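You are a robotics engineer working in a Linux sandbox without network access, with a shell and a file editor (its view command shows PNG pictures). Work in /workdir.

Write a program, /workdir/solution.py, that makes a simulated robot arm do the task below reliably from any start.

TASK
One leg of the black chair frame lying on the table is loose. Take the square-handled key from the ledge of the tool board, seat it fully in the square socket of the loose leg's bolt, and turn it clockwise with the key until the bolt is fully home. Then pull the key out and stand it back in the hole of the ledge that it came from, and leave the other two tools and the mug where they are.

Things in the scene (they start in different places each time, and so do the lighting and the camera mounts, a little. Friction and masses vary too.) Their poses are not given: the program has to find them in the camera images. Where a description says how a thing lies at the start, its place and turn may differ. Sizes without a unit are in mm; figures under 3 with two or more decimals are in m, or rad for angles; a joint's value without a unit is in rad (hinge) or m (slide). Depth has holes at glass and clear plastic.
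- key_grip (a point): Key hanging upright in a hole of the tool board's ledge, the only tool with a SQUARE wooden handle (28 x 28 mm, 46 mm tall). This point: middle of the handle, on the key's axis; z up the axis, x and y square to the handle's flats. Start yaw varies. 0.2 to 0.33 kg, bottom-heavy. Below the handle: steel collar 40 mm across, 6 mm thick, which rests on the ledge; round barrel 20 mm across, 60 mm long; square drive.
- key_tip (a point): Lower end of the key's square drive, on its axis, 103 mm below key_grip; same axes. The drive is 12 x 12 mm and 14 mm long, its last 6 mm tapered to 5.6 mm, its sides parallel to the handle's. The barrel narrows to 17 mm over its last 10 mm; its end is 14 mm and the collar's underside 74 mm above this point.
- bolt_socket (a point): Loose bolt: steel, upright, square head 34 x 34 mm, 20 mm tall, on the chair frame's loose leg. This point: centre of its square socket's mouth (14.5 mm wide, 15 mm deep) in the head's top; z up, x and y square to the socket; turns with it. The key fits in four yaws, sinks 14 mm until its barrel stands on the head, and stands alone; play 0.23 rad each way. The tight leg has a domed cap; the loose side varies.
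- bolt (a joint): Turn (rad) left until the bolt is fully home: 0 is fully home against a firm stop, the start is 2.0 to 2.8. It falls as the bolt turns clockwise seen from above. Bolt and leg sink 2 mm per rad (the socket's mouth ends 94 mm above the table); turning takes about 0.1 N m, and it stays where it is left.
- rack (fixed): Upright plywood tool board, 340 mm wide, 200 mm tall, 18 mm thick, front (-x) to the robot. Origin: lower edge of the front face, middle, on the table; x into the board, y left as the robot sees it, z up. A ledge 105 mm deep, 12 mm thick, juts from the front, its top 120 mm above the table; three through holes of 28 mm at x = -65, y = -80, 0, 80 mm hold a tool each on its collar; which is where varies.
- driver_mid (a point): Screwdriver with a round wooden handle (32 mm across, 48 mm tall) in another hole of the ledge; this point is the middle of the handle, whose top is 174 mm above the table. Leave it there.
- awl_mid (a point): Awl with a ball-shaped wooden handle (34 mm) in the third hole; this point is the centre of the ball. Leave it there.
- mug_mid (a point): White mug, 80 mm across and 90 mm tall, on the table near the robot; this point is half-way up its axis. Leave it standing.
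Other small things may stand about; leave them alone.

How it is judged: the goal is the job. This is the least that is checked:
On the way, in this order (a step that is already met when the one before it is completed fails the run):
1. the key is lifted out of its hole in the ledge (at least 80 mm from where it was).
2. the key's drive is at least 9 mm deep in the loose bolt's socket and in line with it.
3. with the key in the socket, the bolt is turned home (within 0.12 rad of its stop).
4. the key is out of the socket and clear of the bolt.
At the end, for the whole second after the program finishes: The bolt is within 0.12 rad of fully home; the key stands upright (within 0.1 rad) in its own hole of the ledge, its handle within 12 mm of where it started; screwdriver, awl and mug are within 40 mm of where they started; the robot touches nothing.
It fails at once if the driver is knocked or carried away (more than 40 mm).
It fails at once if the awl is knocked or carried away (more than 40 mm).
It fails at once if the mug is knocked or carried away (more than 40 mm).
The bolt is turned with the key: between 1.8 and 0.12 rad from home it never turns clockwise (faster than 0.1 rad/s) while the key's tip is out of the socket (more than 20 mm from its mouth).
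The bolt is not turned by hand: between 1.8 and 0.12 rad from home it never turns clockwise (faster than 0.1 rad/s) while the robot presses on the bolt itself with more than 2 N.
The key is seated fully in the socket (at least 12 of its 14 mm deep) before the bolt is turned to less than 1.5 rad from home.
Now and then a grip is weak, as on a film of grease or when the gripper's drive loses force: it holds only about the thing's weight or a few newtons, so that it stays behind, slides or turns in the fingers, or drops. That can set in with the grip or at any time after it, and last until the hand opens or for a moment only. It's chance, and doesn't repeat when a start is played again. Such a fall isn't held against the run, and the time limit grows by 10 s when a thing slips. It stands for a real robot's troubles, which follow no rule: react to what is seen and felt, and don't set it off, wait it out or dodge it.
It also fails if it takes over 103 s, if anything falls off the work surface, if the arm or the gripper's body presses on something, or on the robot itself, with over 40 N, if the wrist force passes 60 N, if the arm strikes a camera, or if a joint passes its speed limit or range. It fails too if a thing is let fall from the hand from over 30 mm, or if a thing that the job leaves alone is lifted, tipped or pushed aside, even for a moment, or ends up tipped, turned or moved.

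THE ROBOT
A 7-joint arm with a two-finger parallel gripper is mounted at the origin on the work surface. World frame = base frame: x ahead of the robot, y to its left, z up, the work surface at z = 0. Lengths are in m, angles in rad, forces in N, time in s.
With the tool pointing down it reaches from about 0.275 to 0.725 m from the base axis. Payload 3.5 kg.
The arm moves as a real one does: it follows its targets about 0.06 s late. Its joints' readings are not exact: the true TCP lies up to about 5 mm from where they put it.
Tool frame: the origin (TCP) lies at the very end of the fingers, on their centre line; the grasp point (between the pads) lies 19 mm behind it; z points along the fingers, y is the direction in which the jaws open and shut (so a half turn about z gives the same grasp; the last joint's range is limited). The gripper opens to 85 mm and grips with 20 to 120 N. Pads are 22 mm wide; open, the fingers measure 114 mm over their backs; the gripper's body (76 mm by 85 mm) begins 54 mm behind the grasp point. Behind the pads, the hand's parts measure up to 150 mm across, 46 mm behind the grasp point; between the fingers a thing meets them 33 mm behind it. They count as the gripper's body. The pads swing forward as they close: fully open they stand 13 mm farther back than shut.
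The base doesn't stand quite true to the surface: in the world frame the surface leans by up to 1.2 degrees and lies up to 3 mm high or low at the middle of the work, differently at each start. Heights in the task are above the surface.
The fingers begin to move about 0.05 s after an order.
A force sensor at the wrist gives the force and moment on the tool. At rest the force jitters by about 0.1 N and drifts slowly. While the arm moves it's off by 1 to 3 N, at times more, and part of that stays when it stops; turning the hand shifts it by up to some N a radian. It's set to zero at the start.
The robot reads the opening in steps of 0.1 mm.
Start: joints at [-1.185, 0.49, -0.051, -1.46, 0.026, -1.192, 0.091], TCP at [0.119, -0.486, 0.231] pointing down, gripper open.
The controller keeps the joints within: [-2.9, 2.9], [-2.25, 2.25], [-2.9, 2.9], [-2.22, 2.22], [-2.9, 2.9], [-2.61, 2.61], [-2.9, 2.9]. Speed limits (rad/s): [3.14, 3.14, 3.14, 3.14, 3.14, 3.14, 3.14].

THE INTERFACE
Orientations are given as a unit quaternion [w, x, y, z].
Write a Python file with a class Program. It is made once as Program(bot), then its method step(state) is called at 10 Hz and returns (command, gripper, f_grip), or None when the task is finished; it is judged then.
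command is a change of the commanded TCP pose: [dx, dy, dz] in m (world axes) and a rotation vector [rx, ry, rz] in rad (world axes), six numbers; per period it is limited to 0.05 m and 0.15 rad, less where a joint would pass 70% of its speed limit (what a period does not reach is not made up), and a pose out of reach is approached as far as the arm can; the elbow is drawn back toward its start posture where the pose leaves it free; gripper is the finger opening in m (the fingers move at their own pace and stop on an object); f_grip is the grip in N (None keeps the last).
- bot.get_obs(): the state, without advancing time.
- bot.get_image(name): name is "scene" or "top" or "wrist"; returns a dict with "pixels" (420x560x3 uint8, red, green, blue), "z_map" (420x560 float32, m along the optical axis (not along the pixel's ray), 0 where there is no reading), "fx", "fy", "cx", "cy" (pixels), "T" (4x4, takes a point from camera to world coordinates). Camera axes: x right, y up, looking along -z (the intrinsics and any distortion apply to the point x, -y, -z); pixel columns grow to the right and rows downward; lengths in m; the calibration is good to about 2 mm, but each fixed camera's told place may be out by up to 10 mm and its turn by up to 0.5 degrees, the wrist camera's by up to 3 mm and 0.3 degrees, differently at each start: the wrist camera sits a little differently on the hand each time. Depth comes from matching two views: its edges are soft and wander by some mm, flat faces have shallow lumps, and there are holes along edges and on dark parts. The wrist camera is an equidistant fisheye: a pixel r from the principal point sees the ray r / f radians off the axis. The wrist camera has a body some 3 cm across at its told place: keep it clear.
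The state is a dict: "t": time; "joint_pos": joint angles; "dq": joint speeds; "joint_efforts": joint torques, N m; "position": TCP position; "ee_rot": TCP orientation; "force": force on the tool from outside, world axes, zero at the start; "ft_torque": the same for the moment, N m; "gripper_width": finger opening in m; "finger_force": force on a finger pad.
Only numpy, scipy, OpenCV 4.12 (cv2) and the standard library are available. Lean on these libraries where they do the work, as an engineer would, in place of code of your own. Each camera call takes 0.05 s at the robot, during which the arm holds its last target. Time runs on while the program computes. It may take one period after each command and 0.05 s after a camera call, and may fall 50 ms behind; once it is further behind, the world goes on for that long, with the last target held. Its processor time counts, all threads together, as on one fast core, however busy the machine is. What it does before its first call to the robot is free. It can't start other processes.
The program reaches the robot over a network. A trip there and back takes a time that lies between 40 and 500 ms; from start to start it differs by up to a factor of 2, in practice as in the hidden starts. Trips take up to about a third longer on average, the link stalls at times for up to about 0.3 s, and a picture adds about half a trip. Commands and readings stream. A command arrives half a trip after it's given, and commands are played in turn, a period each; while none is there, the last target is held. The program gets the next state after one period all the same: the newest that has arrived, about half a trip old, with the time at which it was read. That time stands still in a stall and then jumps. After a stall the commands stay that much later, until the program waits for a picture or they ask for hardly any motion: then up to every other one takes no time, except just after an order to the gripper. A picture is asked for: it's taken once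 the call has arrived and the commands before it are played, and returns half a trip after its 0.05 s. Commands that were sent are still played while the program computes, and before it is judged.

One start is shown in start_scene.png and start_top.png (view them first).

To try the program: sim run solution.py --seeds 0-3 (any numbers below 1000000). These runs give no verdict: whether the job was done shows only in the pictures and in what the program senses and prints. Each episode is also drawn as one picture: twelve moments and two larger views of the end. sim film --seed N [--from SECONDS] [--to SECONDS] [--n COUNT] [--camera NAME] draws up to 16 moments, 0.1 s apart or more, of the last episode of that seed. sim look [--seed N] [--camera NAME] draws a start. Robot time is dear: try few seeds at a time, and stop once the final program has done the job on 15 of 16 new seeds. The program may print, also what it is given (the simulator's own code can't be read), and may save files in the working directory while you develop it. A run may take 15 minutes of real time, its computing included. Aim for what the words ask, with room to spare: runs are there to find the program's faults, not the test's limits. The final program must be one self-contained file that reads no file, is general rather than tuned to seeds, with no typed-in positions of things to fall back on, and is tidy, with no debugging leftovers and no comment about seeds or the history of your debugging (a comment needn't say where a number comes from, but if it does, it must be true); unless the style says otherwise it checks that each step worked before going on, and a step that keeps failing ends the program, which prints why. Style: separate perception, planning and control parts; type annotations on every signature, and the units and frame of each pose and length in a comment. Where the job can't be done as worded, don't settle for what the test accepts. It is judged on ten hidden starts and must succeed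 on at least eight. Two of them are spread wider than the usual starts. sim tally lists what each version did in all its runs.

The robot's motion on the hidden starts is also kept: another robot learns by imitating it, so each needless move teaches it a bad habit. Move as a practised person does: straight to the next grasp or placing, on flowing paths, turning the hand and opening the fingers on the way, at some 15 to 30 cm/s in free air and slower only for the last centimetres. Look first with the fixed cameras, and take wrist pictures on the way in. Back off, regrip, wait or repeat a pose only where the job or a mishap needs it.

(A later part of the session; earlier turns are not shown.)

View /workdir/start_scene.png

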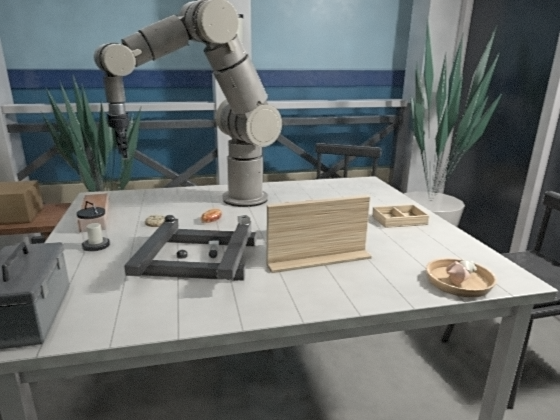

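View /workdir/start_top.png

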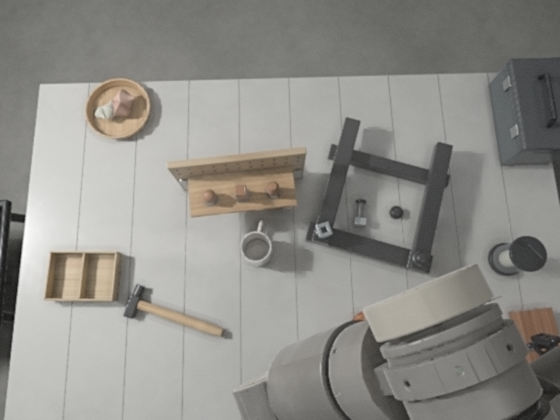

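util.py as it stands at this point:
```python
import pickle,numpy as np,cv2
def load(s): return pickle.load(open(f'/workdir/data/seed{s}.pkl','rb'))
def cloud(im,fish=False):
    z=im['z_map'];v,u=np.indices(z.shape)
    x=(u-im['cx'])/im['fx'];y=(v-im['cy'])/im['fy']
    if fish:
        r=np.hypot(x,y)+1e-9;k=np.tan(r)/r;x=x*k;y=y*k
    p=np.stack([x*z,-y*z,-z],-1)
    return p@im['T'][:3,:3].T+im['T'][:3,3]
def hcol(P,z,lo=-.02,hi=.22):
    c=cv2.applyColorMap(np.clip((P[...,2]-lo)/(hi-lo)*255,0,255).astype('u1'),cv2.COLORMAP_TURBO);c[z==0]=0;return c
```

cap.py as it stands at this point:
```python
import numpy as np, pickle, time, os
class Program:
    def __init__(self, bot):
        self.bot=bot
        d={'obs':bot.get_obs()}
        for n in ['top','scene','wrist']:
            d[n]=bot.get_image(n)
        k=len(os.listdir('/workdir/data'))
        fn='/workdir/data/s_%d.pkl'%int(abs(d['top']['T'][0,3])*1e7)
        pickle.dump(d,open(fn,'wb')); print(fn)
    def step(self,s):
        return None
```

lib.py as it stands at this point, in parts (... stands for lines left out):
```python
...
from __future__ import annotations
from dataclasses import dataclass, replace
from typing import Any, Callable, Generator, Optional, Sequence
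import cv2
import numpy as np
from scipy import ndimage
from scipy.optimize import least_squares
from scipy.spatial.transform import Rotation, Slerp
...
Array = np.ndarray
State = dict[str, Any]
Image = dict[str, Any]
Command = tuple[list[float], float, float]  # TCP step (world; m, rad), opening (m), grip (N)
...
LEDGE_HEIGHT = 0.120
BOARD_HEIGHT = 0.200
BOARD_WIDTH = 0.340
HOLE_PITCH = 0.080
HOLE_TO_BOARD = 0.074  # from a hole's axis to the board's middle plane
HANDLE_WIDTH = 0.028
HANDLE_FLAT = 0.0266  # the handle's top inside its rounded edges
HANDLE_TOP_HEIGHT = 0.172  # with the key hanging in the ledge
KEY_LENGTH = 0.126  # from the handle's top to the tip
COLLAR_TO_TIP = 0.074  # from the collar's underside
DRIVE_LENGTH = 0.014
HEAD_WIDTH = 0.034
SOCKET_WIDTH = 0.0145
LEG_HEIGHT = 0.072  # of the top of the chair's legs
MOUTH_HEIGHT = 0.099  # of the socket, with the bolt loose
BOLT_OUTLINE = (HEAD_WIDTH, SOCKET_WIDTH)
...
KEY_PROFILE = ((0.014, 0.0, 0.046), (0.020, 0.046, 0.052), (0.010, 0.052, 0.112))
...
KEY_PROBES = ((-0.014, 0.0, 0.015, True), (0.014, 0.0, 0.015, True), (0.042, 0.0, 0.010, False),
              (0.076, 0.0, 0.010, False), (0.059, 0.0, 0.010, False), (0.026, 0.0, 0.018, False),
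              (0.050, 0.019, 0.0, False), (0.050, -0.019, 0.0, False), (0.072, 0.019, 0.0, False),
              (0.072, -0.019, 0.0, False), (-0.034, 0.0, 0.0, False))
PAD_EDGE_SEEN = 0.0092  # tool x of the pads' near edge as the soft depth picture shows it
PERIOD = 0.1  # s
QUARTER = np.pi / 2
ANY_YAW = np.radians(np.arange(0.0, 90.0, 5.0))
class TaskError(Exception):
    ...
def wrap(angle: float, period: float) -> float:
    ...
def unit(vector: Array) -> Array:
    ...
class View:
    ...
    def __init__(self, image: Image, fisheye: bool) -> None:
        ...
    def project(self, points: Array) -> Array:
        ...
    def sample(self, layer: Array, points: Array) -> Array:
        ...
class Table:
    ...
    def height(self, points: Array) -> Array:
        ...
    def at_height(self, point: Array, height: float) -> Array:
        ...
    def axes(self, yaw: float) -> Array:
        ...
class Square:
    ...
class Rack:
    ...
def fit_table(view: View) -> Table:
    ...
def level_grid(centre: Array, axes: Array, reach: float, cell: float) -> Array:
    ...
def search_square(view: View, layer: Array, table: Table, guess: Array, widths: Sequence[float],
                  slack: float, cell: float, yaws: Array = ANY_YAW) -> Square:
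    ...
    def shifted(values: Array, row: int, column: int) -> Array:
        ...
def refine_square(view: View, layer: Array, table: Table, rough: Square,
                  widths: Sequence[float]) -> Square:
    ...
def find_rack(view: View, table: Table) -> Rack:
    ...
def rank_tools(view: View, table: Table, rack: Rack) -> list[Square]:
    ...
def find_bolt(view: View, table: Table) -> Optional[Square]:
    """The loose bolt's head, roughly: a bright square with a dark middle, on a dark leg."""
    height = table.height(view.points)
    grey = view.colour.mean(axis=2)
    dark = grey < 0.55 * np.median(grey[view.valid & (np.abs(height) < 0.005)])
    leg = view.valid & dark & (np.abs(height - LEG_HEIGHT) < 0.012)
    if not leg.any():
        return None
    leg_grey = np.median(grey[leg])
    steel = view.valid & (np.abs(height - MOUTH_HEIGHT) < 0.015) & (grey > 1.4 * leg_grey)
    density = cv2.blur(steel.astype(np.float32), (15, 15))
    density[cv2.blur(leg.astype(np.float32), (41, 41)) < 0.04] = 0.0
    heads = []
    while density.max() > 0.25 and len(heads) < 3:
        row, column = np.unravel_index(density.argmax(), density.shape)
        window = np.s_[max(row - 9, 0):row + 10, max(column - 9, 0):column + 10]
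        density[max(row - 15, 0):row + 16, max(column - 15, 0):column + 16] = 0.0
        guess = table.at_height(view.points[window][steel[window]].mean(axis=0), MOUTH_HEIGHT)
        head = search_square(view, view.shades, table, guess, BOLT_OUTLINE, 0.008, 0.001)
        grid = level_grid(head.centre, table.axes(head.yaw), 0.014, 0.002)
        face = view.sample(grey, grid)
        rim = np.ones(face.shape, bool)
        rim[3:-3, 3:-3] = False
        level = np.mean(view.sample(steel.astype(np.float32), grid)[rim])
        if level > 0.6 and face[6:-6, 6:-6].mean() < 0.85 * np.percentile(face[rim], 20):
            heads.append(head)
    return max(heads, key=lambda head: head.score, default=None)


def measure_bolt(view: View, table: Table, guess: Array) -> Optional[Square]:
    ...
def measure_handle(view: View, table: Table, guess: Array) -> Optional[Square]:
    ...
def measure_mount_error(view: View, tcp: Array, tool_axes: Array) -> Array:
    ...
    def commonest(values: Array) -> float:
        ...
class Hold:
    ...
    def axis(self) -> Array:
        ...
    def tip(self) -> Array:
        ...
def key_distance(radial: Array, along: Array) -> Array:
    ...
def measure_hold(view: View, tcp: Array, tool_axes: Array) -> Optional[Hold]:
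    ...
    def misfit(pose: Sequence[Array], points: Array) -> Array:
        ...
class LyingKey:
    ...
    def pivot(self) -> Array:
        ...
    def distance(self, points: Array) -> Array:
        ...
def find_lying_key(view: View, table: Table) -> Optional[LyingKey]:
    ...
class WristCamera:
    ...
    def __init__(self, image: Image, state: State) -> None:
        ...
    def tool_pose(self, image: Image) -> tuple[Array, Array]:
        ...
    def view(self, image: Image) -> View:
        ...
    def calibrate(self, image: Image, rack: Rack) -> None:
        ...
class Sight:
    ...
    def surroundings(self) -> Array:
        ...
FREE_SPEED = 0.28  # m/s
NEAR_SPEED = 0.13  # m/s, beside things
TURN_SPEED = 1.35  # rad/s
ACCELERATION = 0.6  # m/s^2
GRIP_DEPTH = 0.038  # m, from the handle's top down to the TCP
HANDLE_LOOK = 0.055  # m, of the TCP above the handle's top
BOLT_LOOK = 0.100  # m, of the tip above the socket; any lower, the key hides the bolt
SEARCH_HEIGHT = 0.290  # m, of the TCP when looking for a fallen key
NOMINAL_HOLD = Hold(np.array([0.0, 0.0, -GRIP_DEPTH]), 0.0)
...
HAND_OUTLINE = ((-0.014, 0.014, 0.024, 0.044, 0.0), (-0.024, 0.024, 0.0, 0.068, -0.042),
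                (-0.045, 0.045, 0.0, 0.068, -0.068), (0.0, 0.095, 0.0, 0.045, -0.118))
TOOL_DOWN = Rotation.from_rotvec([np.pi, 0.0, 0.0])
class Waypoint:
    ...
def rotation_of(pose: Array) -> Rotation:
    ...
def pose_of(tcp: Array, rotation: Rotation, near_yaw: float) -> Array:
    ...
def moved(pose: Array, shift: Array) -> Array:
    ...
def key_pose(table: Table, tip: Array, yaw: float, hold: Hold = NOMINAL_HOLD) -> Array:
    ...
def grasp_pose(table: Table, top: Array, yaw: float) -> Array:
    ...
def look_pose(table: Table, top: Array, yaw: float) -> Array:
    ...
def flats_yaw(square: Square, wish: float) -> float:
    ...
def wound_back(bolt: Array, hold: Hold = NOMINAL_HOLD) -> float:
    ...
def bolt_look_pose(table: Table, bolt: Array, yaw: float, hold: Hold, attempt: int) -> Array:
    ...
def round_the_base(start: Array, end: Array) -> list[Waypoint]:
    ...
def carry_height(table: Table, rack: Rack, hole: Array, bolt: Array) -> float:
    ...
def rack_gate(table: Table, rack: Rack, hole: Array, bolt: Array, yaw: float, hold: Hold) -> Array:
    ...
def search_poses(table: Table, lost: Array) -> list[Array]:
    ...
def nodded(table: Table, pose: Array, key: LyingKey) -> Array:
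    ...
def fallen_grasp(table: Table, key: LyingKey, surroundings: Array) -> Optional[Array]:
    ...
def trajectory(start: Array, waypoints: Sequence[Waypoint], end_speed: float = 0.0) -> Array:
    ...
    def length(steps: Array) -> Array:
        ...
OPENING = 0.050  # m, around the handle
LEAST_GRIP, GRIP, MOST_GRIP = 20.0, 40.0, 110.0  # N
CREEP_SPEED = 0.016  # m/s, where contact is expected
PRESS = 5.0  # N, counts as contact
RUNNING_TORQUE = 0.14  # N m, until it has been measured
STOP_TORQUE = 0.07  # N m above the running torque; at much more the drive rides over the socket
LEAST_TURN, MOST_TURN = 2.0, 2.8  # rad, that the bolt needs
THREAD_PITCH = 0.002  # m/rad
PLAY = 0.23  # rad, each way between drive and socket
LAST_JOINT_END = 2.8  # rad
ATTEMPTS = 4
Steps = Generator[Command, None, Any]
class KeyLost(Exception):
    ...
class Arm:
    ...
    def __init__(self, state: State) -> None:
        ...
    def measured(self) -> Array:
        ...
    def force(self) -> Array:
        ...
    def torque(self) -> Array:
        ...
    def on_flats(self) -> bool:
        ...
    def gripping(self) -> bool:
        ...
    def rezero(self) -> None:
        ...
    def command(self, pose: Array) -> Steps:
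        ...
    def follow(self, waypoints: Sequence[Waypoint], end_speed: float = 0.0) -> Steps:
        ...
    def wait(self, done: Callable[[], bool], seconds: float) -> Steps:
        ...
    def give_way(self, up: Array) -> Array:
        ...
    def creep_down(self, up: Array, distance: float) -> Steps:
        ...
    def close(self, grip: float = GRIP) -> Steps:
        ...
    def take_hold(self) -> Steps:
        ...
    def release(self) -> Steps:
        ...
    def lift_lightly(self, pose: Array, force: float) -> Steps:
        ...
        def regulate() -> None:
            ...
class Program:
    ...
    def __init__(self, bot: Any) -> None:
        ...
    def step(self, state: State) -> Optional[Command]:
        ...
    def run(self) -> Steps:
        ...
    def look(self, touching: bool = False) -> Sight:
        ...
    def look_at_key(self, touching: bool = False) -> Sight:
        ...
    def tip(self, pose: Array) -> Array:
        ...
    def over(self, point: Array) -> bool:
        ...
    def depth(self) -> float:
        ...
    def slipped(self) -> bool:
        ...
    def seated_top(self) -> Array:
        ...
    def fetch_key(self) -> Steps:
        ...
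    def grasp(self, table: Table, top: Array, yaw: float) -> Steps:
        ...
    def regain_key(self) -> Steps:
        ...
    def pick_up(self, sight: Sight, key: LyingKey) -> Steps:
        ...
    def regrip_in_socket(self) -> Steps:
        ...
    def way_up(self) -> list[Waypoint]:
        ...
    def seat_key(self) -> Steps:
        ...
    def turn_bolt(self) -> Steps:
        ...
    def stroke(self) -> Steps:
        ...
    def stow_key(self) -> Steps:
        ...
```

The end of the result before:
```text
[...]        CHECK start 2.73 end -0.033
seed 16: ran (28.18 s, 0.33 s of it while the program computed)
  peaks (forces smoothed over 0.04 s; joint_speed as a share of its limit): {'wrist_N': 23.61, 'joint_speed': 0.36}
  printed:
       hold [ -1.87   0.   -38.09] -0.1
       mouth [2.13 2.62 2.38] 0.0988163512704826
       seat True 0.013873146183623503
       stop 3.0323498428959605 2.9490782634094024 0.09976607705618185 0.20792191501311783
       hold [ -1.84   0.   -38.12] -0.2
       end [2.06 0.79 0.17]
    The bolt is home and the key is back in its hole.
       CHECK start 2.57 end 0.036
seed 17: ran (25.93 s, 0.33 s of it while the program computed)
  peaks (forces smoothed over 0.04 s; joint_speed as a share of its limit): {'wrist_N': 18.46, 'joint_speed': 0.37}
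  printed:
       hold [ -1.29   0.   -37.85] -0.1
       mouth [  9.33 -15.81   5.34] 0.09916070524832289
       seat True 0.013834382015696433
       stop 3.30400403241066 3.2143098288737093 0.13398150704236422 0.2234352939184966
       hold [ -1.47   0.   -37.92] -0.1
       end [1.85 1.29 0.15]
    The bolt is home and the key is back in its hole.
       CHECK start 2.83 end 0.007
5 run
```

```bash
cd /workdir; sed -i "s/\['top','scene','wrist'\]/['top']/" cap.py; sim run cap.py --seeds 100-123 > cap.log; python3 - <<'E'
import re,os
t=open('cap.log').read()
for s,f in re.findall(r'seed (\d+):.*?(/workdir/data/s_\d+.pkl)',t,re.S): os.rename(f,f'data/seed{s}.pkl')
from util import *
from lib import *
np.set_printoptions(precision=2,suppress=True)
ims=[]
items=[(s,load(s)['top']) for s in range(100,124)]+[('e4',pickle.load(open('data/r4.pkl','rb'))['im'][-1][1])]
for s,im in items:
    v=View(im,False);t=fit_table(v);b=find_bolt(v,t);p=im['pixels'][...,::-1].copy()
    if b: cv2.circle(p,v.project(b.centre).astype(int),13,(0,255,0),1)
    try:
        r=find_rack(v,t);k=rank_tools(v,t,r);cv2.circle(p,v.project(k[0].centre).astype(int),12,(0,0,255),1)
        print(s,np.array([q.score for q in k]),'r %.2f yaw %.2f'%(np.hypot(*k[0].centre[:2]),r.yaw),b and (b.centre[:2],round(b.score,1),round(np.hypot(*b.centre[:2]),2), round((b.centre-k[0].centre)@t.axes(r.yaw)[:,0],2)))
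    except TaskError as e: print(s,e,b)
    ims.append(p[50:320,60:500])
cv2.imwrite('a.png',np.vstack([np.hstack(ims[i:i+5]) for i in range(0,25,5)]))
E
```

View /workdir/a.png

```text
100 [13.53  7.16  5.82] r 0.59 yaw 0.64 (array([ 0.58, -0.17]), 7.1, np.float64(0.6), np.float64(-0.22))
101 [15.35  7.71  6.43] r 0.58 yaw 0.71 (array([ 0.45, -0.29]), 8.6, np.float64(0.54), np.float64(-0.34))
102 [16.31  6.89  5.98] r 0.69 yaw 0.12 (array([ 0.54, -0.4 ]), 6.8, np.float64(0.67), np.float64(-0.19))
103 [8.04 6.59 5.55] r 0.59 yaw 0.43 (array([ 0.6 , -0.17]), 8.4, np.float64(0.63), np.float64(-0.11))
104 [15.1   6.73  6.41] r 0.62 yaw 0.85 (array([ 0.53, -0.07]), 8.0, np.float64(0.53), np.float64(-0.31))
105 [15.51 10.36  8.38] r 0.63 yaw 0.34 (array([ 0.58, -0.37]), 7.4, np.float64(0.69), np.float64(-0.19))
106 [15.9   6.51  5.26] r 0.59 yaw 0.49 (array([ 0.53, -0.13]), 7.8, np.float64(0.55), np.float64(-0.16))
107 [16.64  6.2   5.84] r 0.61 yaw 0.10 (array([ 0.63, -0.27]), 7.9, np.float64(0.68), np.float64(-0.0))
108 [12.65  8.65  7.71] r 0.60 yaw 0.35 (array([ 0.54, -0.01]), 8.4, np.float64(0.54), np.float64(-0.07))
109 [18.91  7.56  5.4 ] r 0.62 yaw 0.77 (array([ 0.46, -0.15]), 8.2, np.float64(0.49), np.float64(-0.36))
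110 [15.32  8.06  6.07] r 0.62 yaw 0.52 (array([ 0.54, -0.06]), 8.3, np.float64(0.55), np.float64(-0.18))
111 [20.07  7.27  5.63] r 0.57 yaw 0.73 (array([ 0.52, -0.2 ]), 8.0, np.float64(0.55), np.float64(-0.26))
112 [15.57  6.78  6.43] r 0.68 yaw 0.82 (array([0.58, 0.04]), 8.1, np.float64(0.58), np.float64(-0.19))
113 [11.17  5.96  5.34] r 0.53 yaw 0.18 (array([ 0.42, -0.31]), 7.4, np.float64(0.52), np.float64(-0.16))
114 [16.68  7.27  5.13] r 0.65 yaw 0.21 (array([ 0.43, -0.13]), 8.3, np.float64(0.45), np.float64(-0.16))
115 [12.97  6.81  5.36] r 0.52 yaw 0.51 (array([ 0.51, -0.3 ]), 8.0, np.float64(0.59), np.float64(-0.22))
116 [18.8  12.46  8.41] r 0.64 yaw 0.63 (array([ 0.45, -0.39]), 7.2, np.float64(0.6), np.float64(-0.44))
117 [14.45  7.53  6.86] r 0.63 yaw 0.20 (array([ 0.55, -0.38]), 7.3, np.float64(0.67), np.float64(-0.16))
118 [17.26  6.76  6.75] r 0.68 yaw 0.82 (array([ 0.48, -0.26]), 8.3, np.float64(0.54), np.float64(-0.44))
119 [14.93  7.83  7.09] r 0.65 yaw 0.25 (array([0.61, 0.08]), 7.7, np.float64(0.62), np.float64(-0.02))
120 [16.09  6.25  5.78] r 0.63 yaw 0.65 (array([ 0.43, -0.2 ]), 8.6, np.float64(0.47), np.float64(-0.38))
121 [12.9   8.2   5.18] r 0.50 yaw 0.58 (array([ 0.44, -0.34]), 7.6, np.float64(0.55), np.float64(-0.31))
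122 [12.3   7.58  6.99] r 0.61 yaw 0.57 (array([ 0.57, -0.07]), 7.4, np.float64(0.57), np.float64(-0.11))
123 [17.45  8.28  5.78] r 0.59 yaw 0.59 (array([ 0.58, -0.35]), 8.2, np.float64(0.68), np.float64(-0.28))
e4 the tool board is not to be seen None
```

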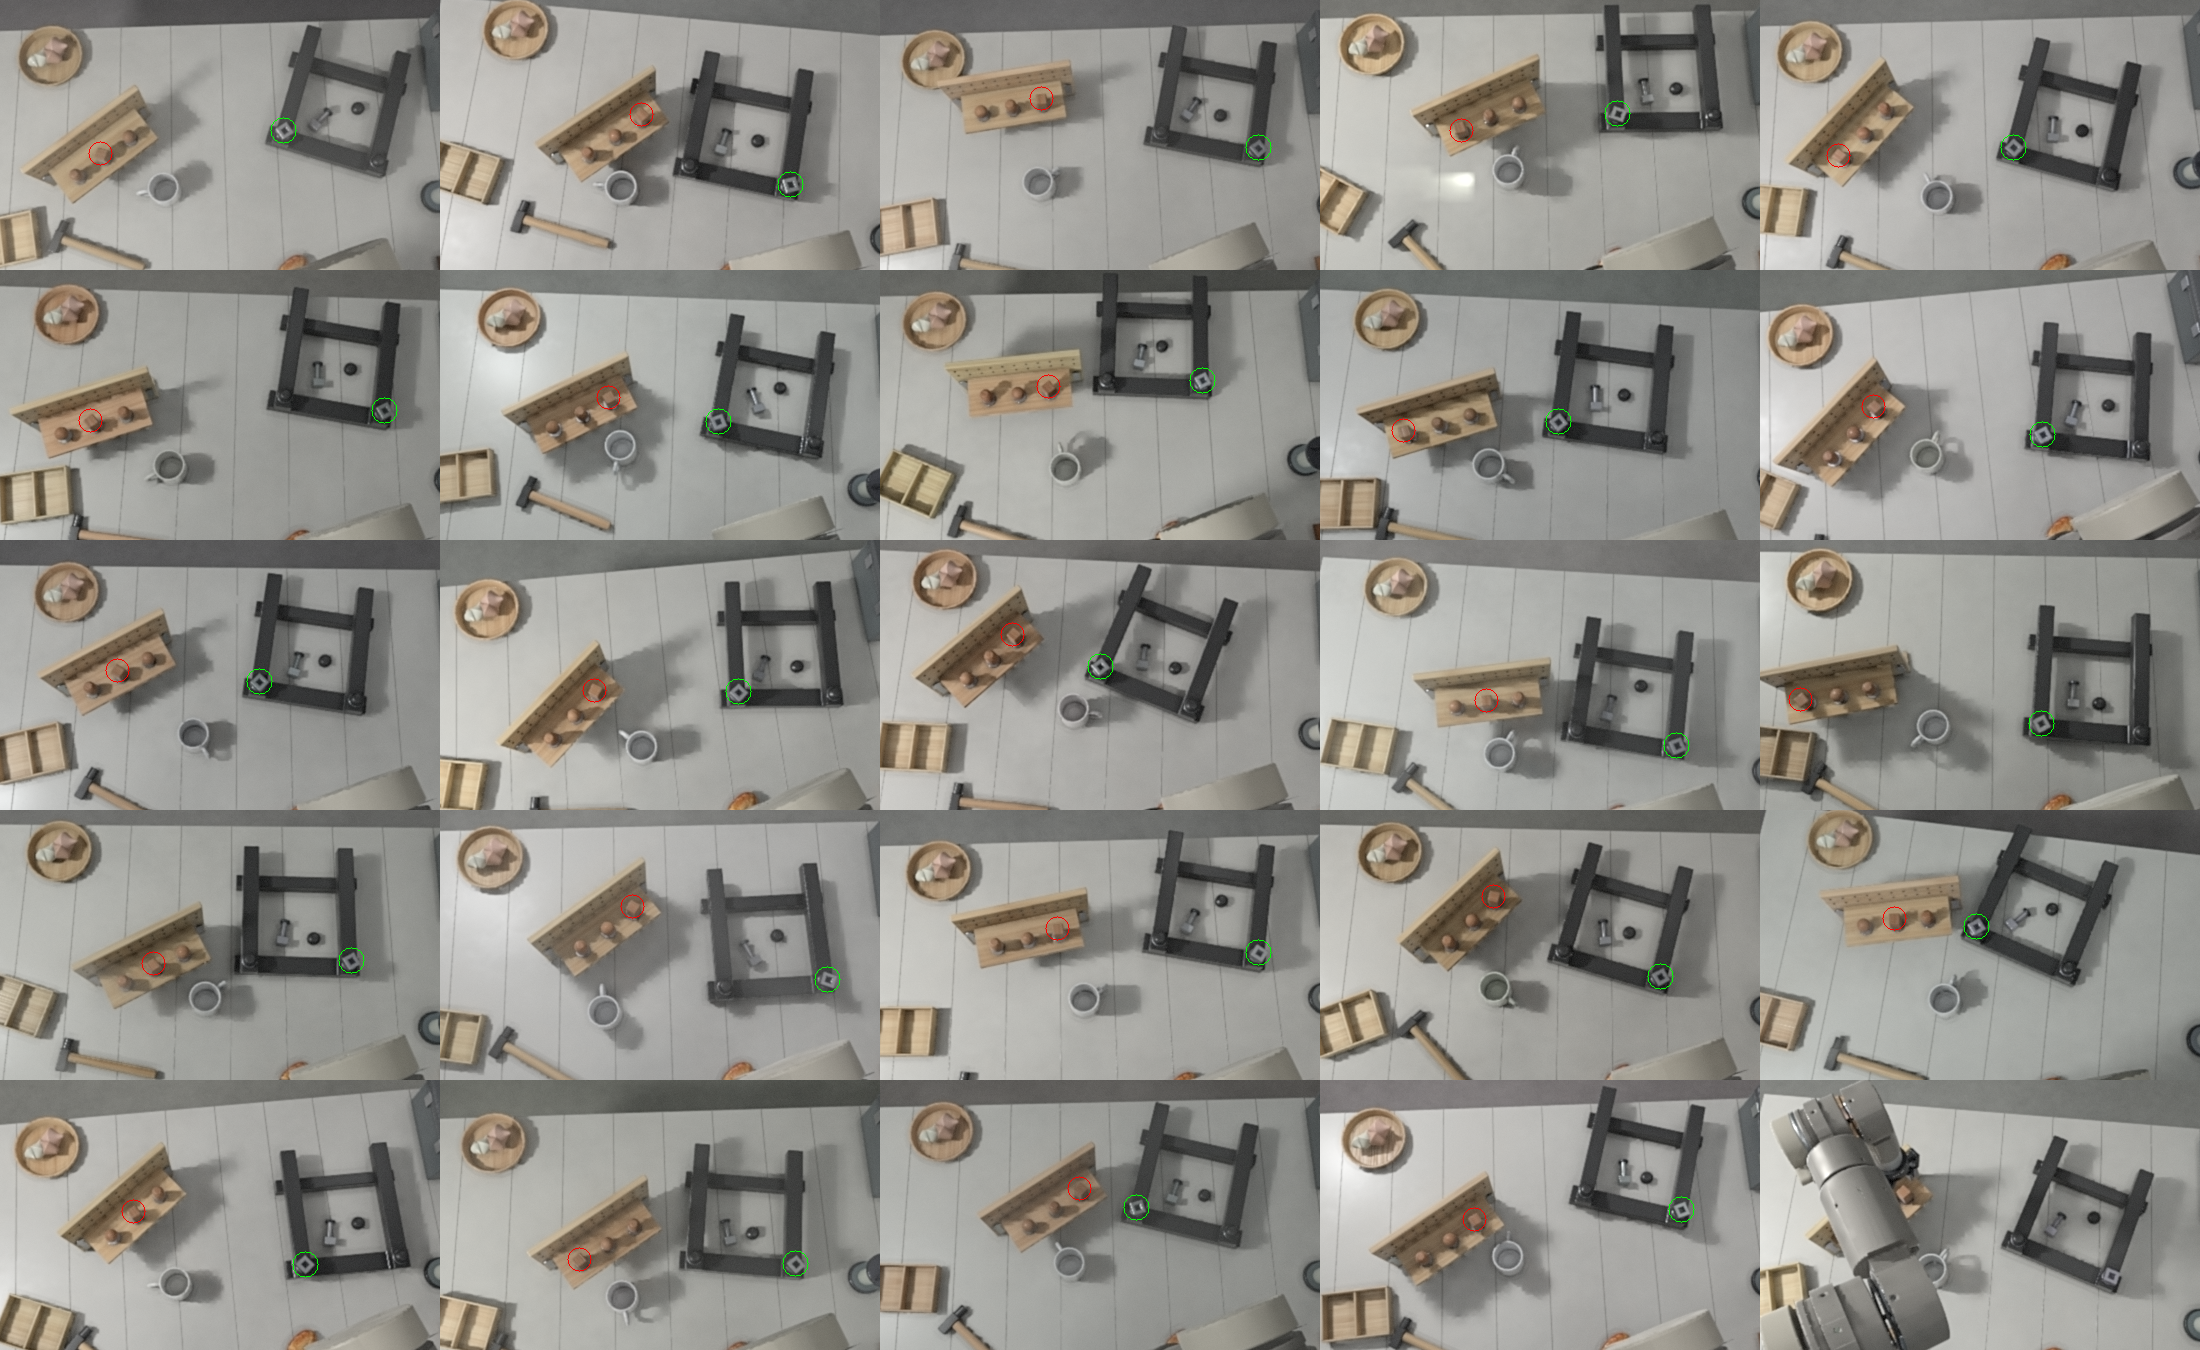

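```bash
cd /workdir; cat > t7.py <<'E'
from util import *
src=open('lib.py').read().replace("        if level > ","        print('   cand dens %.2f level %.2f centre %.2f rim/leg %.2f leg/table %.2f score %.1f'%(d0,level,face[6:-6,6:-6].mean()/np.percentile(face[rim],20),np.median(face[rim])/leg_grey,leg_grey/np.median(grey[view.valid&(abs(height)<.005)]),head.score),head.centre[:2].round(2))\n        if level > ").replace("        window = np.s_[max(row - 9","        d0=density.max()\n        window = np.s_[max(row - 9")
open('lib2.py','w').write(src)
from lib2 import *
items=[(s,load(s)['top']) for s in [*range(12),*range(100,124)]]+[('e%d'%k,pickle.load(open(f'data/r{k}.pkl','rb'))['im'][-1][1]) for k in (4,2,3,13,14)]
for s,im in items:
    v=View(im,False);t=fit_table(v);print(s,end='');b=find_bolt(v,t)
    if b is None: print('  NONE')
E
python3 t7.py
```

```text
0   cand dens 0.62 level 0.89 centre 0.35 rim/leg 2.28 leg/table 0.35 score 8.0 [ 0.47 -0.4 ]
   cand dens 0.43 level 0.50 centre 1.05 rim/leg 1.52 leg/table 0.35 score 2.1 [ 0.79 -0.6 ]
   cand dens 0.28 level 0.40 centre 1.56 rim/leg 1.55 leg/table 0.35 score 2.9 [ 0.86 -0.6 ]
1   cand dens 0.62 level 0.96 centre 0.28 rim/leg 1.98 leg/table 0.38 score 7.1 [ 0.47 -0.38]
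   cand dens 0.32 level 0.26 centre 1.09 rim/leg 1.44 leg/table 0.38 score 2.5 [ 0.67 -0.58]
2   cand dens 0.57 level 0.87 centre 0.25 rim/leg 2.22 leg/table 0.32 score 8.0 [ 0.37 -0.34]
   cand dens 0.40 level 0.52 centre 1.08 rim/leg 1.63 leg/table 0.32 score 2.1 [ 0.76 -0.6 ]
   cand dens 0.39 level 0.47 centre 1.04 rim/leg 1.60 leg/table 0.32 score 1.9 [ 0.82 -0.6 ]
   cand dens 0.33 level 0.34 centre 1.05 rim/leg 1.63 leg/table 0.32 score 2.4 [ 0.68 -0.6 ]
   cand dens 0.31 level 0.44 centre 1.37 rim/leg 1.68 leg/table 0.32 score 2.7 [ 0.87 -0.6 ]
3   cand dens 0.53 level 0.97 centre 0.36 rim/leg 1.86 leg/table 0.35 score 7.0 [ 0.4  -0.43]
   cand dens 0.44 level 0.57 centre 1.06 rim/leg 1.55 leg/table 0.35 score 1.9 [ 0.82 -0.61]
   cand dens 0.35 level 0.40 centre 1.43 rim/leg 1.51 leg/table 0.35 score 3.1 [ 0.73 -0.61]
   cand dens 0.33 level 0.40 centre 1.30 rim/leg 1.51 leg/table 0.35 score 2.6 [ 0.87 -0.61]
   cand dens 0.30 level 0.36 centre 1.04 rim/leg 1.43 leg/table 0.35 score 2.3 [ 0.67 -0.62]
4   cand dens 0.48 level 0.74 centre 0.31 rim/leg 2.16 leg/table 0.36 score 8.1 [ 0.44 -0.31]
   cand dens 0.28 level 0.32 centre 0.95 rim/leg 1.54 leg/table 0.36 score 2.4 [ 0.73 -0.61]
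5   cand dens 0.49 level 0.91 centre 0.27 rim/leg 2.03 leg/table 0.37 score 7.5 [ 0.62 -0.04]
   cand dens 0.40 level 0.47 centre 0.95 rim/leg 1.55 leg/table 0.37 score 3.1 [ 0.69 -0.6 ]
6   cand dens 0.50 level 0.87 centre 0.46 rim/leg 2.13 leg/table 0.40 score 7.3 [ 0.62 -0.  ]
   cand dens 0.27 level 0.22 centre 1.46 rim/leg 1.32 leg/table 0.40 score 3.0 [ 0.85 -0.59]
7   cand dens 0.59 level 0.97 centre 0.30 rim/leg 2.04 leg/table 0.36 score 8.0 [ 0.53 -0.24]
   cand dens 0.35 level 0.45 centre 0.98 rim/leg 1.45 leg/table 0.36 score 2.0 [ 0.81 -0.61]
   cand dens 0.32 level 0.36 centre 1.00 rim/leg 1.48 leg/table 0.36 score 2.3 [ 0.74 -0.6 ]
   cand dens 0.27 level 0.39 centre 1.46 rim/leg 1.48 leg/table 0.36 score 2.9 [ 0.86 -0.61]
   cand dens 0.26 level 0.37 centre 1.09 rim/leg 1.45 leg/table 0.36 score 2.4 [ 0.67 -0.61]
8   cand dens 0.57 level 0.71 centre 0.23 rim/leg 2.51 leg/table 0.34 score 8.3 [ 0.51 -0.12]
   cand dens 0.52 level 0.63 centre 1.07 rim/leg 1.49 leg/table 0.34 score 2.0 [ 0.77 -0.6 ]
   cand dens 0.45 level 0.41 centre 0.99 rim/leg 1.44 leg/table 0.34 score 2.5 [ 0.66 -0.62]
   cand dens 0.40 level 0.51 centre 1.44 rim/leg 1.79 leg/table 0.34 score 3.1 [ 0.71 -0.61]
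   cand dens 0.27 level 0.39 centre 1.47 rim/leg 1.56 leg/table 0.34 score 3.0 [ 0.86 -0.61]
9   cand dens 0.56 level 0.96 centre 0.25 rim/leg 2.16 leg/table 0.38 score 8.0 [ 0.63 -0.07]
   cand dens 0.34 level 0.41 centre 1.04 rim/leg 1.54 leg/table 0.38 score 2.3 [ 0.68 -0.6 ]
10   cand dens 0.60 level 0.95 centre 0.31 rim/leg 2.09 leg/table 0.35 score 8.0 [ 0.46 -0.26]
   cand dens 0.42 level 0.47 centre 1.05 rim/leg 1.48 leg/table 0.35 score 2.0 [ 0.79 -0.6 ]
   cand dens 0.42 level 0.51 centre 1.07 rim/leg 1.48 leg/table 0.35 score 2.4 [ 0.67 -0.6 ]
   cand dens 0.32 level 0.28 centre 1.06 rim/leg 1.53 leg/table 0.35 score 2.0 [ 0.75 -0.59]
   cand dens 0.28 level 0.40 centre 1.35 rim/leg 1.55 leg/table 0.35 score 2.6 [ 0.85 -0.6 ]
11   cand dens 0.70 level 0.98 centre 0.36 rim/leg 2.56 leg/table 0.35 score 8.1 [ 0.43 -0.01]
   cand dens 0.42 level 0.49 centre 0.95 rim/leg 1.46 leg/table 0.35 score 2.5 [ 0.65 -0.61]
100   cand dens 0.55 level 0.88 centre 0.44 rim/leg 1.98 leg/table 0.41 score 7.1 [ 0.58 -0.17]
101   cand dens 0.63 level 0.87 centre 0.33 rim/leg 2.16 leg/table 0.34 score 8.6 [ 0.45 -0.29]
   cand dens 0.50 level 0.47 centre 1.07 rim/leg 1.49 leg/table 0.34 score 2.2 [ 0.66 -0.6 ]
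   cand dens 0.46 level 0.49 centre 1.04 rim/leg 1.47 leg/table 0.34 score 1.8 [ 0.8  -0.59]
   cand dens 0.44 level 0.48 centre 1.61 rim/leg 1.50 leg/table 0.34 score 3.3 [ 0.72 -0.6 ]
   cand dens 0.34 level 0.44 centre 1.48 rim/leg 1.62 leg/table 0.34 score 2.7 [ 0.85 -0.59]
102   cand dens 0.41 level 0.67 centre 0.49 rim/leg 1.76 leg/table 0.38 score 6.8 [ 0.54 -0.4 ]
103   cand dens 0.56 level 0.96 centre 0.29 rim/leg 2.32 leg/table 0.36 score 8.4 [ 0.6  -0.17]
   cand dens 0.33 level 0.41 centre 1.03 rim/leg 1.46 leg/table 0.36 score 2.8 [ 0.87 -0.58]
   cand dens 0.26 level 0.28 centre 0.98 rim/leg 1.42 leg/table 0.36 score 2.0 [ 0.8  -0.59]
   cand dens 0.25 level 0.33 centre 1.01 rim/leg 1.44 leg/table 0.36 score 2.7 [ 0.68 -0.59]
104   cand dens 0.56 level 0.92 centre 0.41 rim/leg 2.24 leg/table 0.35 score 8.0 [ 0.53 -0.07]
   cand dens 0.47 level 0.53 centre 1.00 rim/leg 1.49 leg/table 0.35 score 2.1 [ 0.81 -0.6 ]
   cand dens 0.41 level 0.41 centre 1.08 rim/leg 1.44 leg/table 0.35 score 2.3 [ 0.66 -0.6 ]
   cand dens 0.34 level 0.39 centre 1.02 rim/leg 1.49 leg/table 0.35 score 2.1 [ 0.75 -0.6 ]
   cand dens 0.29 level 0.41 centre 1.37 rim/leg 1.50 leg/table 0.35 score 3.0 [ 0.72 -0.6 ]
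   cand dens 0.28 level 0.38 centre 1.40 rim/leg 1.56 leg/table 0.35 score 2.8 [ 0.85 -0.6 ]
105   cand dens 0.44 level 0.78 centre 0.33 rim/leg 1.83 leg/table 0.35 score 7.4 [ 0.58 -0.37]
   cand dens 0.26 level 0.25 centre 1.25 rim/leg 1.44 leg/table 0.35 score 3.0 [ 0.73 -0.59]
106   cand dens 0.59 level 0.96 centre 0.36 rim/leg 2.20 leg/table 0.38 score 7.8 [ 0.53 -0.13]
   cand dens 0.39 level 0.43 centre 1.14 rim/leg 1.46 leg/table 0.38 score 2.6 [ 0.76 -0.61]
   cand dens 0.29 level 0.40 centre 1.75 rim/leg 1.67 leg/table 0.38 score 4.1 [ 0.71 -0.61]
107   cand dens 0.64 level 1.00 centre 0.36 rim/leg 2.66 leg/table 0.32 score 7.9 [ 0.63 -0.27]
   cand dens 0.55 level 0.57 centre 1.03 rim/leg 1.60 leg/table 0.32 score 2.2 [ 0.66 -0.61]
   cand dens 0.50 level 0.58 centre 1.06 rim/leg 1.55 leg/table 0.32 score 2.2 [ 0.81 -0.6 ]
   cand dens 0.39 level 0.44 centre 1.08 rim/leg 1.51 leg/table 0.32 score 2.1 [ 0.76 -0.61]
   cand dens 0.31 level 0.33 centre 1.62 rim/leg 1.62 leg/table 0.32 score 3.3 [ 0.84 -0.6 ]
   cand dens 0.28 level 0.35 centre 1.54 rim/leg 1.64 leg/table 0.32 score 3.3 [ 0.7 -0.6]
108   cand dens 0.65 level 1.00 centre 0.30 rim/leg 2.39 leg/table 0.37 score 8.4 [ 0.54 -0.01]
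109   cand dens 0.60 level 0.93 centre 0.31 rim/leg 2.39 leg/table 0.35 score 8.2 [ 0.46 -0.15]
   cand dens 0.48 level 0.52 centre 1.04 rim/leg 1.50 leg/table 0.35 score 2.1 [ 0.81 -0.61]
   cand dens 0.35 level 0.42 centre 1.04 rim/leg 1.48 leg/table 0.35 score 2.3 [ 0.75 -0.62]
   cand dens 0.29 level 0.38 centre 1.52 rim/leg 1.53 leg/table 0.35 score 3.2 [ 0.84 -0.6 ]
110   cand dens 0.60 level 0.94 centre 0.27 rim/leg 2.19 leg/table 0.34 score 8.3 [ 0.54 -0.06]
   cand dens 0.39 level 0.52 centre 1.08 rim/leg 1.45 leg/table 0.34 score 2.3 [ 0.64 -0.6 ]
   cand dens 0.36 level 0.34 centre 1.47 rim/leg 1.44 leg/table 0.34 score 3.3 [ 0.83 -0.59]
   cand dens 0.32 level 0.33 centre 1.04 rim/leg 1.41 leg/table 0.34 score 2.0 [ 0.75 -0.6 ]
   cand dens 0.27 level 0.39 centre 1.63 rim/leg 1.46 leg/table 0.34 score 3.3 [ 0.69 -0.6 ]
111   cand dens 0.53 level 0.96 centre 0.28 rim/leg 2.23 leg/table 0.35 score 8.0 [ 0.52 -0.2 ]
   cand dens 0.41 level 0.42 centre 1.05 rim/leg 1.46 leg/table 0.35 score 2.2 [ 0.66 -0.62]
   cand dens 0.38 level 0.45 centre 1.03 rim/leg 1.46 leg/table 0.35 score 2.0 [ 0.75 -0.62]
   cand dens 0.37 level 0.34 centre 1.38 rim/leg 1.58 leg/table 0.35 score 2.8 [ 0.85 -0.61]
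112   cand dens 0.63 level 0.95 centre 0.19 rim/leg 2.34 leg/table 0.34 score 8.1 [0.58 0.04]
   cand dens 0.53 level 0.49 centre 1.09 rim/leg 1.51 leg/table 0.34 score 2.4 [ 0.66 -0.59]
   cand dens 0.47 level 0.46 centre 1.32 rim/leg 1.59 leg/table 0.34 score 2.5 [ 0.73 -0.58]
   cand dens 0.41 level 0.46 centre 1.03 rim/leg 1.55 leg/table 0.34 score 2.0 [ 0.81 -0.58]
   cand dens 0.32 level 0.34 centre 1.31 rim/leg 1.57 leg/table 0.34 score 2.7 [ 0.86 -0.58]
113   cand dens 0.56 level 0.97 centre 0.38 rim/leg 1.94 leg/table 0.36 score 7.4 [ 0.42 -0.31]
   cand dens 0.36 level 0.46 centre 0.85 rim/leg 1.50 leg/table 0.36 score 2.9 [ 0.7 -0.6]
114   cand dens 0.59 level 0.87 centre 0.30 rim/leg 2.42 leg/table 0.36 score 8.3 [ 0.43 -0.13]
   cand dens 0.37 level 0.42 centre 1.02 rim/leg 1.55 leg/table 0.36 score 3.0 [ 0.67 -0.62]
115   cand dens 0.61 level 1.01 centre 0.29 rim/leg 2.20 leg/table 0.34 score 8.0 [ 0.51 -0.3 ]
   cand dens 0.40 level 0.46 centre 1.09 rim/leg 1.52 leg/table 0.34 score 2.4 [ 0.67 -0.6 ]
   cand dens 0.36 level 0.44 centre 1.05 rim/leg 1.48 leg/table 0.34 score 2.2 [ 0.81 -0.6 ]
   cand dens 0.32 level 0.36 centre 1.11 rim/leg 1.49 leg/table 0.34 score 2.2 [ 0.75 -0.59]
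   cand dens 0.31 level 0.36 centre 1.24 rim/leg 1.55 leg/table 0.34 score 2.7 [ 0.86 -0.59]
116   cand dens 0.53 level 0.99 centre 0.43 rim/leg 1.84 leg/table 0.45 score 7.2 [ 0.45 -0.39]
117   cand dens 0.64 level 0.94 centre 0.36 rim/leg 2.32 leg/table 0.35 score 7.3 [ 0.55 -0.38]
   cand dens 0.36 level 0.46 centre 1.41 rim/leg 1.49 leg/table 0.35 score 2.9 [ 0.86 -0.6 ]
   cand dens 0.26 level 0.28 centre 1.23 rim/leg 1.56 leg/table 0.35 score 3.0 [ 0.71 -0.59]
   cand dens 0.25 level 0.23 centre 1.14 rim/leg 1.32 leg/table 0.35 score 2.7 [ 0.66 -0.61]
118   cand dens 0.58 level 0.90 centre 0.25 rim/leg 2.11 leg/table 0.35 score 8.3 [ 0.48 -0.26]
   cand dens 0.43 level 0.49 centre 1.31 rim/leg 1.51 leg/table 0.35 score 3.0 [ 0.72 -0.6 ]
   cand dens 0.42 level 0.47 centre 1.05 rim/leg 1.50 leg/table 0.35 score 2.1 [ 0.79 -0.6 ]
   cand dens 0.31 level 0.35 centre 1.00 rim/leg 1.47 leg/table 0.35 score 2.6 [ 0.67 -0.61]
   cand dens 0.29 level 0.44 centre 1.27 rim/leg 1.54 leg/table 0.35 score 2.9 [ 0.86 -0.6 ]
119   cand dens 0.56 level 0.91 centre 0.36 rim/leg 2.34 leg/table 0.34 score 7.7 [0.61 0.08]
   cand dens 0.40 level 0.32 centre 1.00 rim/leg 1.43 leg/table 0.34 score 2.4 [ 0.67 -0.6 ]
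   cand dens 0.40 level 0.43 centre 1.08 rim/leg 1.43 leg/table 0.34 score 2.1 [ 0.75 -0.6 ]
   cand dens 0.38 level 0.40 centre 0.94 rim/leg 1.44 leg/table 0.34 score 3.0 [ 0.84 -0.59]
   cand dens 0.28 level 0.34 centre 1.71 rim/leg 1.49 leg/table 0.34 score 3.2 [ 0.71 -0.59]
120   cand dens 0.59 level 0.99 centre 0.28 rim/leg 2.09 leg/table 0.36 score 8.6 [ 0.43 -0.2 ]
   cand dens 0.45 level 0.53 centre 1.02 rim/leg 1.46 leg/table 0.36 score 2.1 [ 0.82 -0.61]
   cand dens 0.35 level 0.39 centre 1.47 rim/leg 1.53 leg/table 0.36 score 3.1 [ 0.86 -0.61]
   cand dens 0.33 level 0.44 centre 1.03 rim/leg 1.48 leg/table 0.36 score 1.9 [ 0.76 -0.61]
   cand dens 0.27 level 0.36 centre 1.30 rim/leg 1.58 leg/table 0.36 score 3.3 [ 0.72 -0.6 ]
121   cand dens 0.60 level 0.94 centre 0.36 rim/leg 2.14 leg/table 0.38 score 7.6 [ 0.44 -0.34]
   cand dens 0.33 level 0.44 centre 1.05 rim/leg 1.44 leg/table 0.38 score 2.2 [ 0.66 -0.61]
   cand dens 0.30 level 0.35 centre 1.04 rim/leg 1.43 leg/table 0.38 score 2.1 [ 0.72 -0.61]
   cand dens 0.28 level 0.30 centre 1.08 rim/leg 1.38 leg/table 0.38 score 1.8 [ 0.78 -0.61]
122   cand dens 0.57 level 0.99 centre 0.42 rim/leg 1.97 leg/table 0.39 score 7.4 [ 0.57 -0.07]
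123   cand dens 0.53 level 0.88 centre 0.39 rim/leg 2.41 leg/table 0.38 score 8.2 [ 0.58 -0.35]
   cand dens 0.28 level 0.32 centre 1.28 rim/leg 1.46 leg/table 0.38 score 3.4 [ 0.74 -0.59]
e4   cand dens 0.39 level 0.56 centre 0.46 rim/leg 2.39 leg/table 0.35 score 7.5 [ 0.44 -0.31]
   cand dens 0.29 level 0.32 centre 1.42 rim/leg 1.55 leg/table 0.35 score 2.9 [ 0.72 -0.6 ]
  NONE
e2   cand dens 0.55 level 0.82 centre 0.41 rim/leg 2.45 leg/table 0.33 score 7.7 [ 0.37 -0.34]
   cand dens 0.32 level 0.37 centre 1.09 rim/leg 1.69 leg/table 0.33 score 2.5 [ 0.68 -0.61]
e3   cand dens 0.38 level 0.44 centre 0.99 rim/leg 1.59 leg/table 0.35 score 2.3 [ 0.67 -0.62]
   cand dens 0.35 level 0.75 centre 0.43 rim/leg 1.67 leg/table 0.35 score 7.4 [ 0.4  -0.43]
e13   cand dens 0.53 level 0.81 centre 0.39 rim/leg 2.16 leg/table 0.44 score 7.7 [ 0.5 -0.3]
e14   cand dens 0.55 level 0.98 centre 0.32 rim/leg 2.05 leg/table 0.41 score 7.9 [ 0.5  -0.07]
   cand dens 0.36 level 0.44 centre 1.03 rim/leg 1.50 leg/table 0.41 score 2.5 [ 0.68 -0.59]
```

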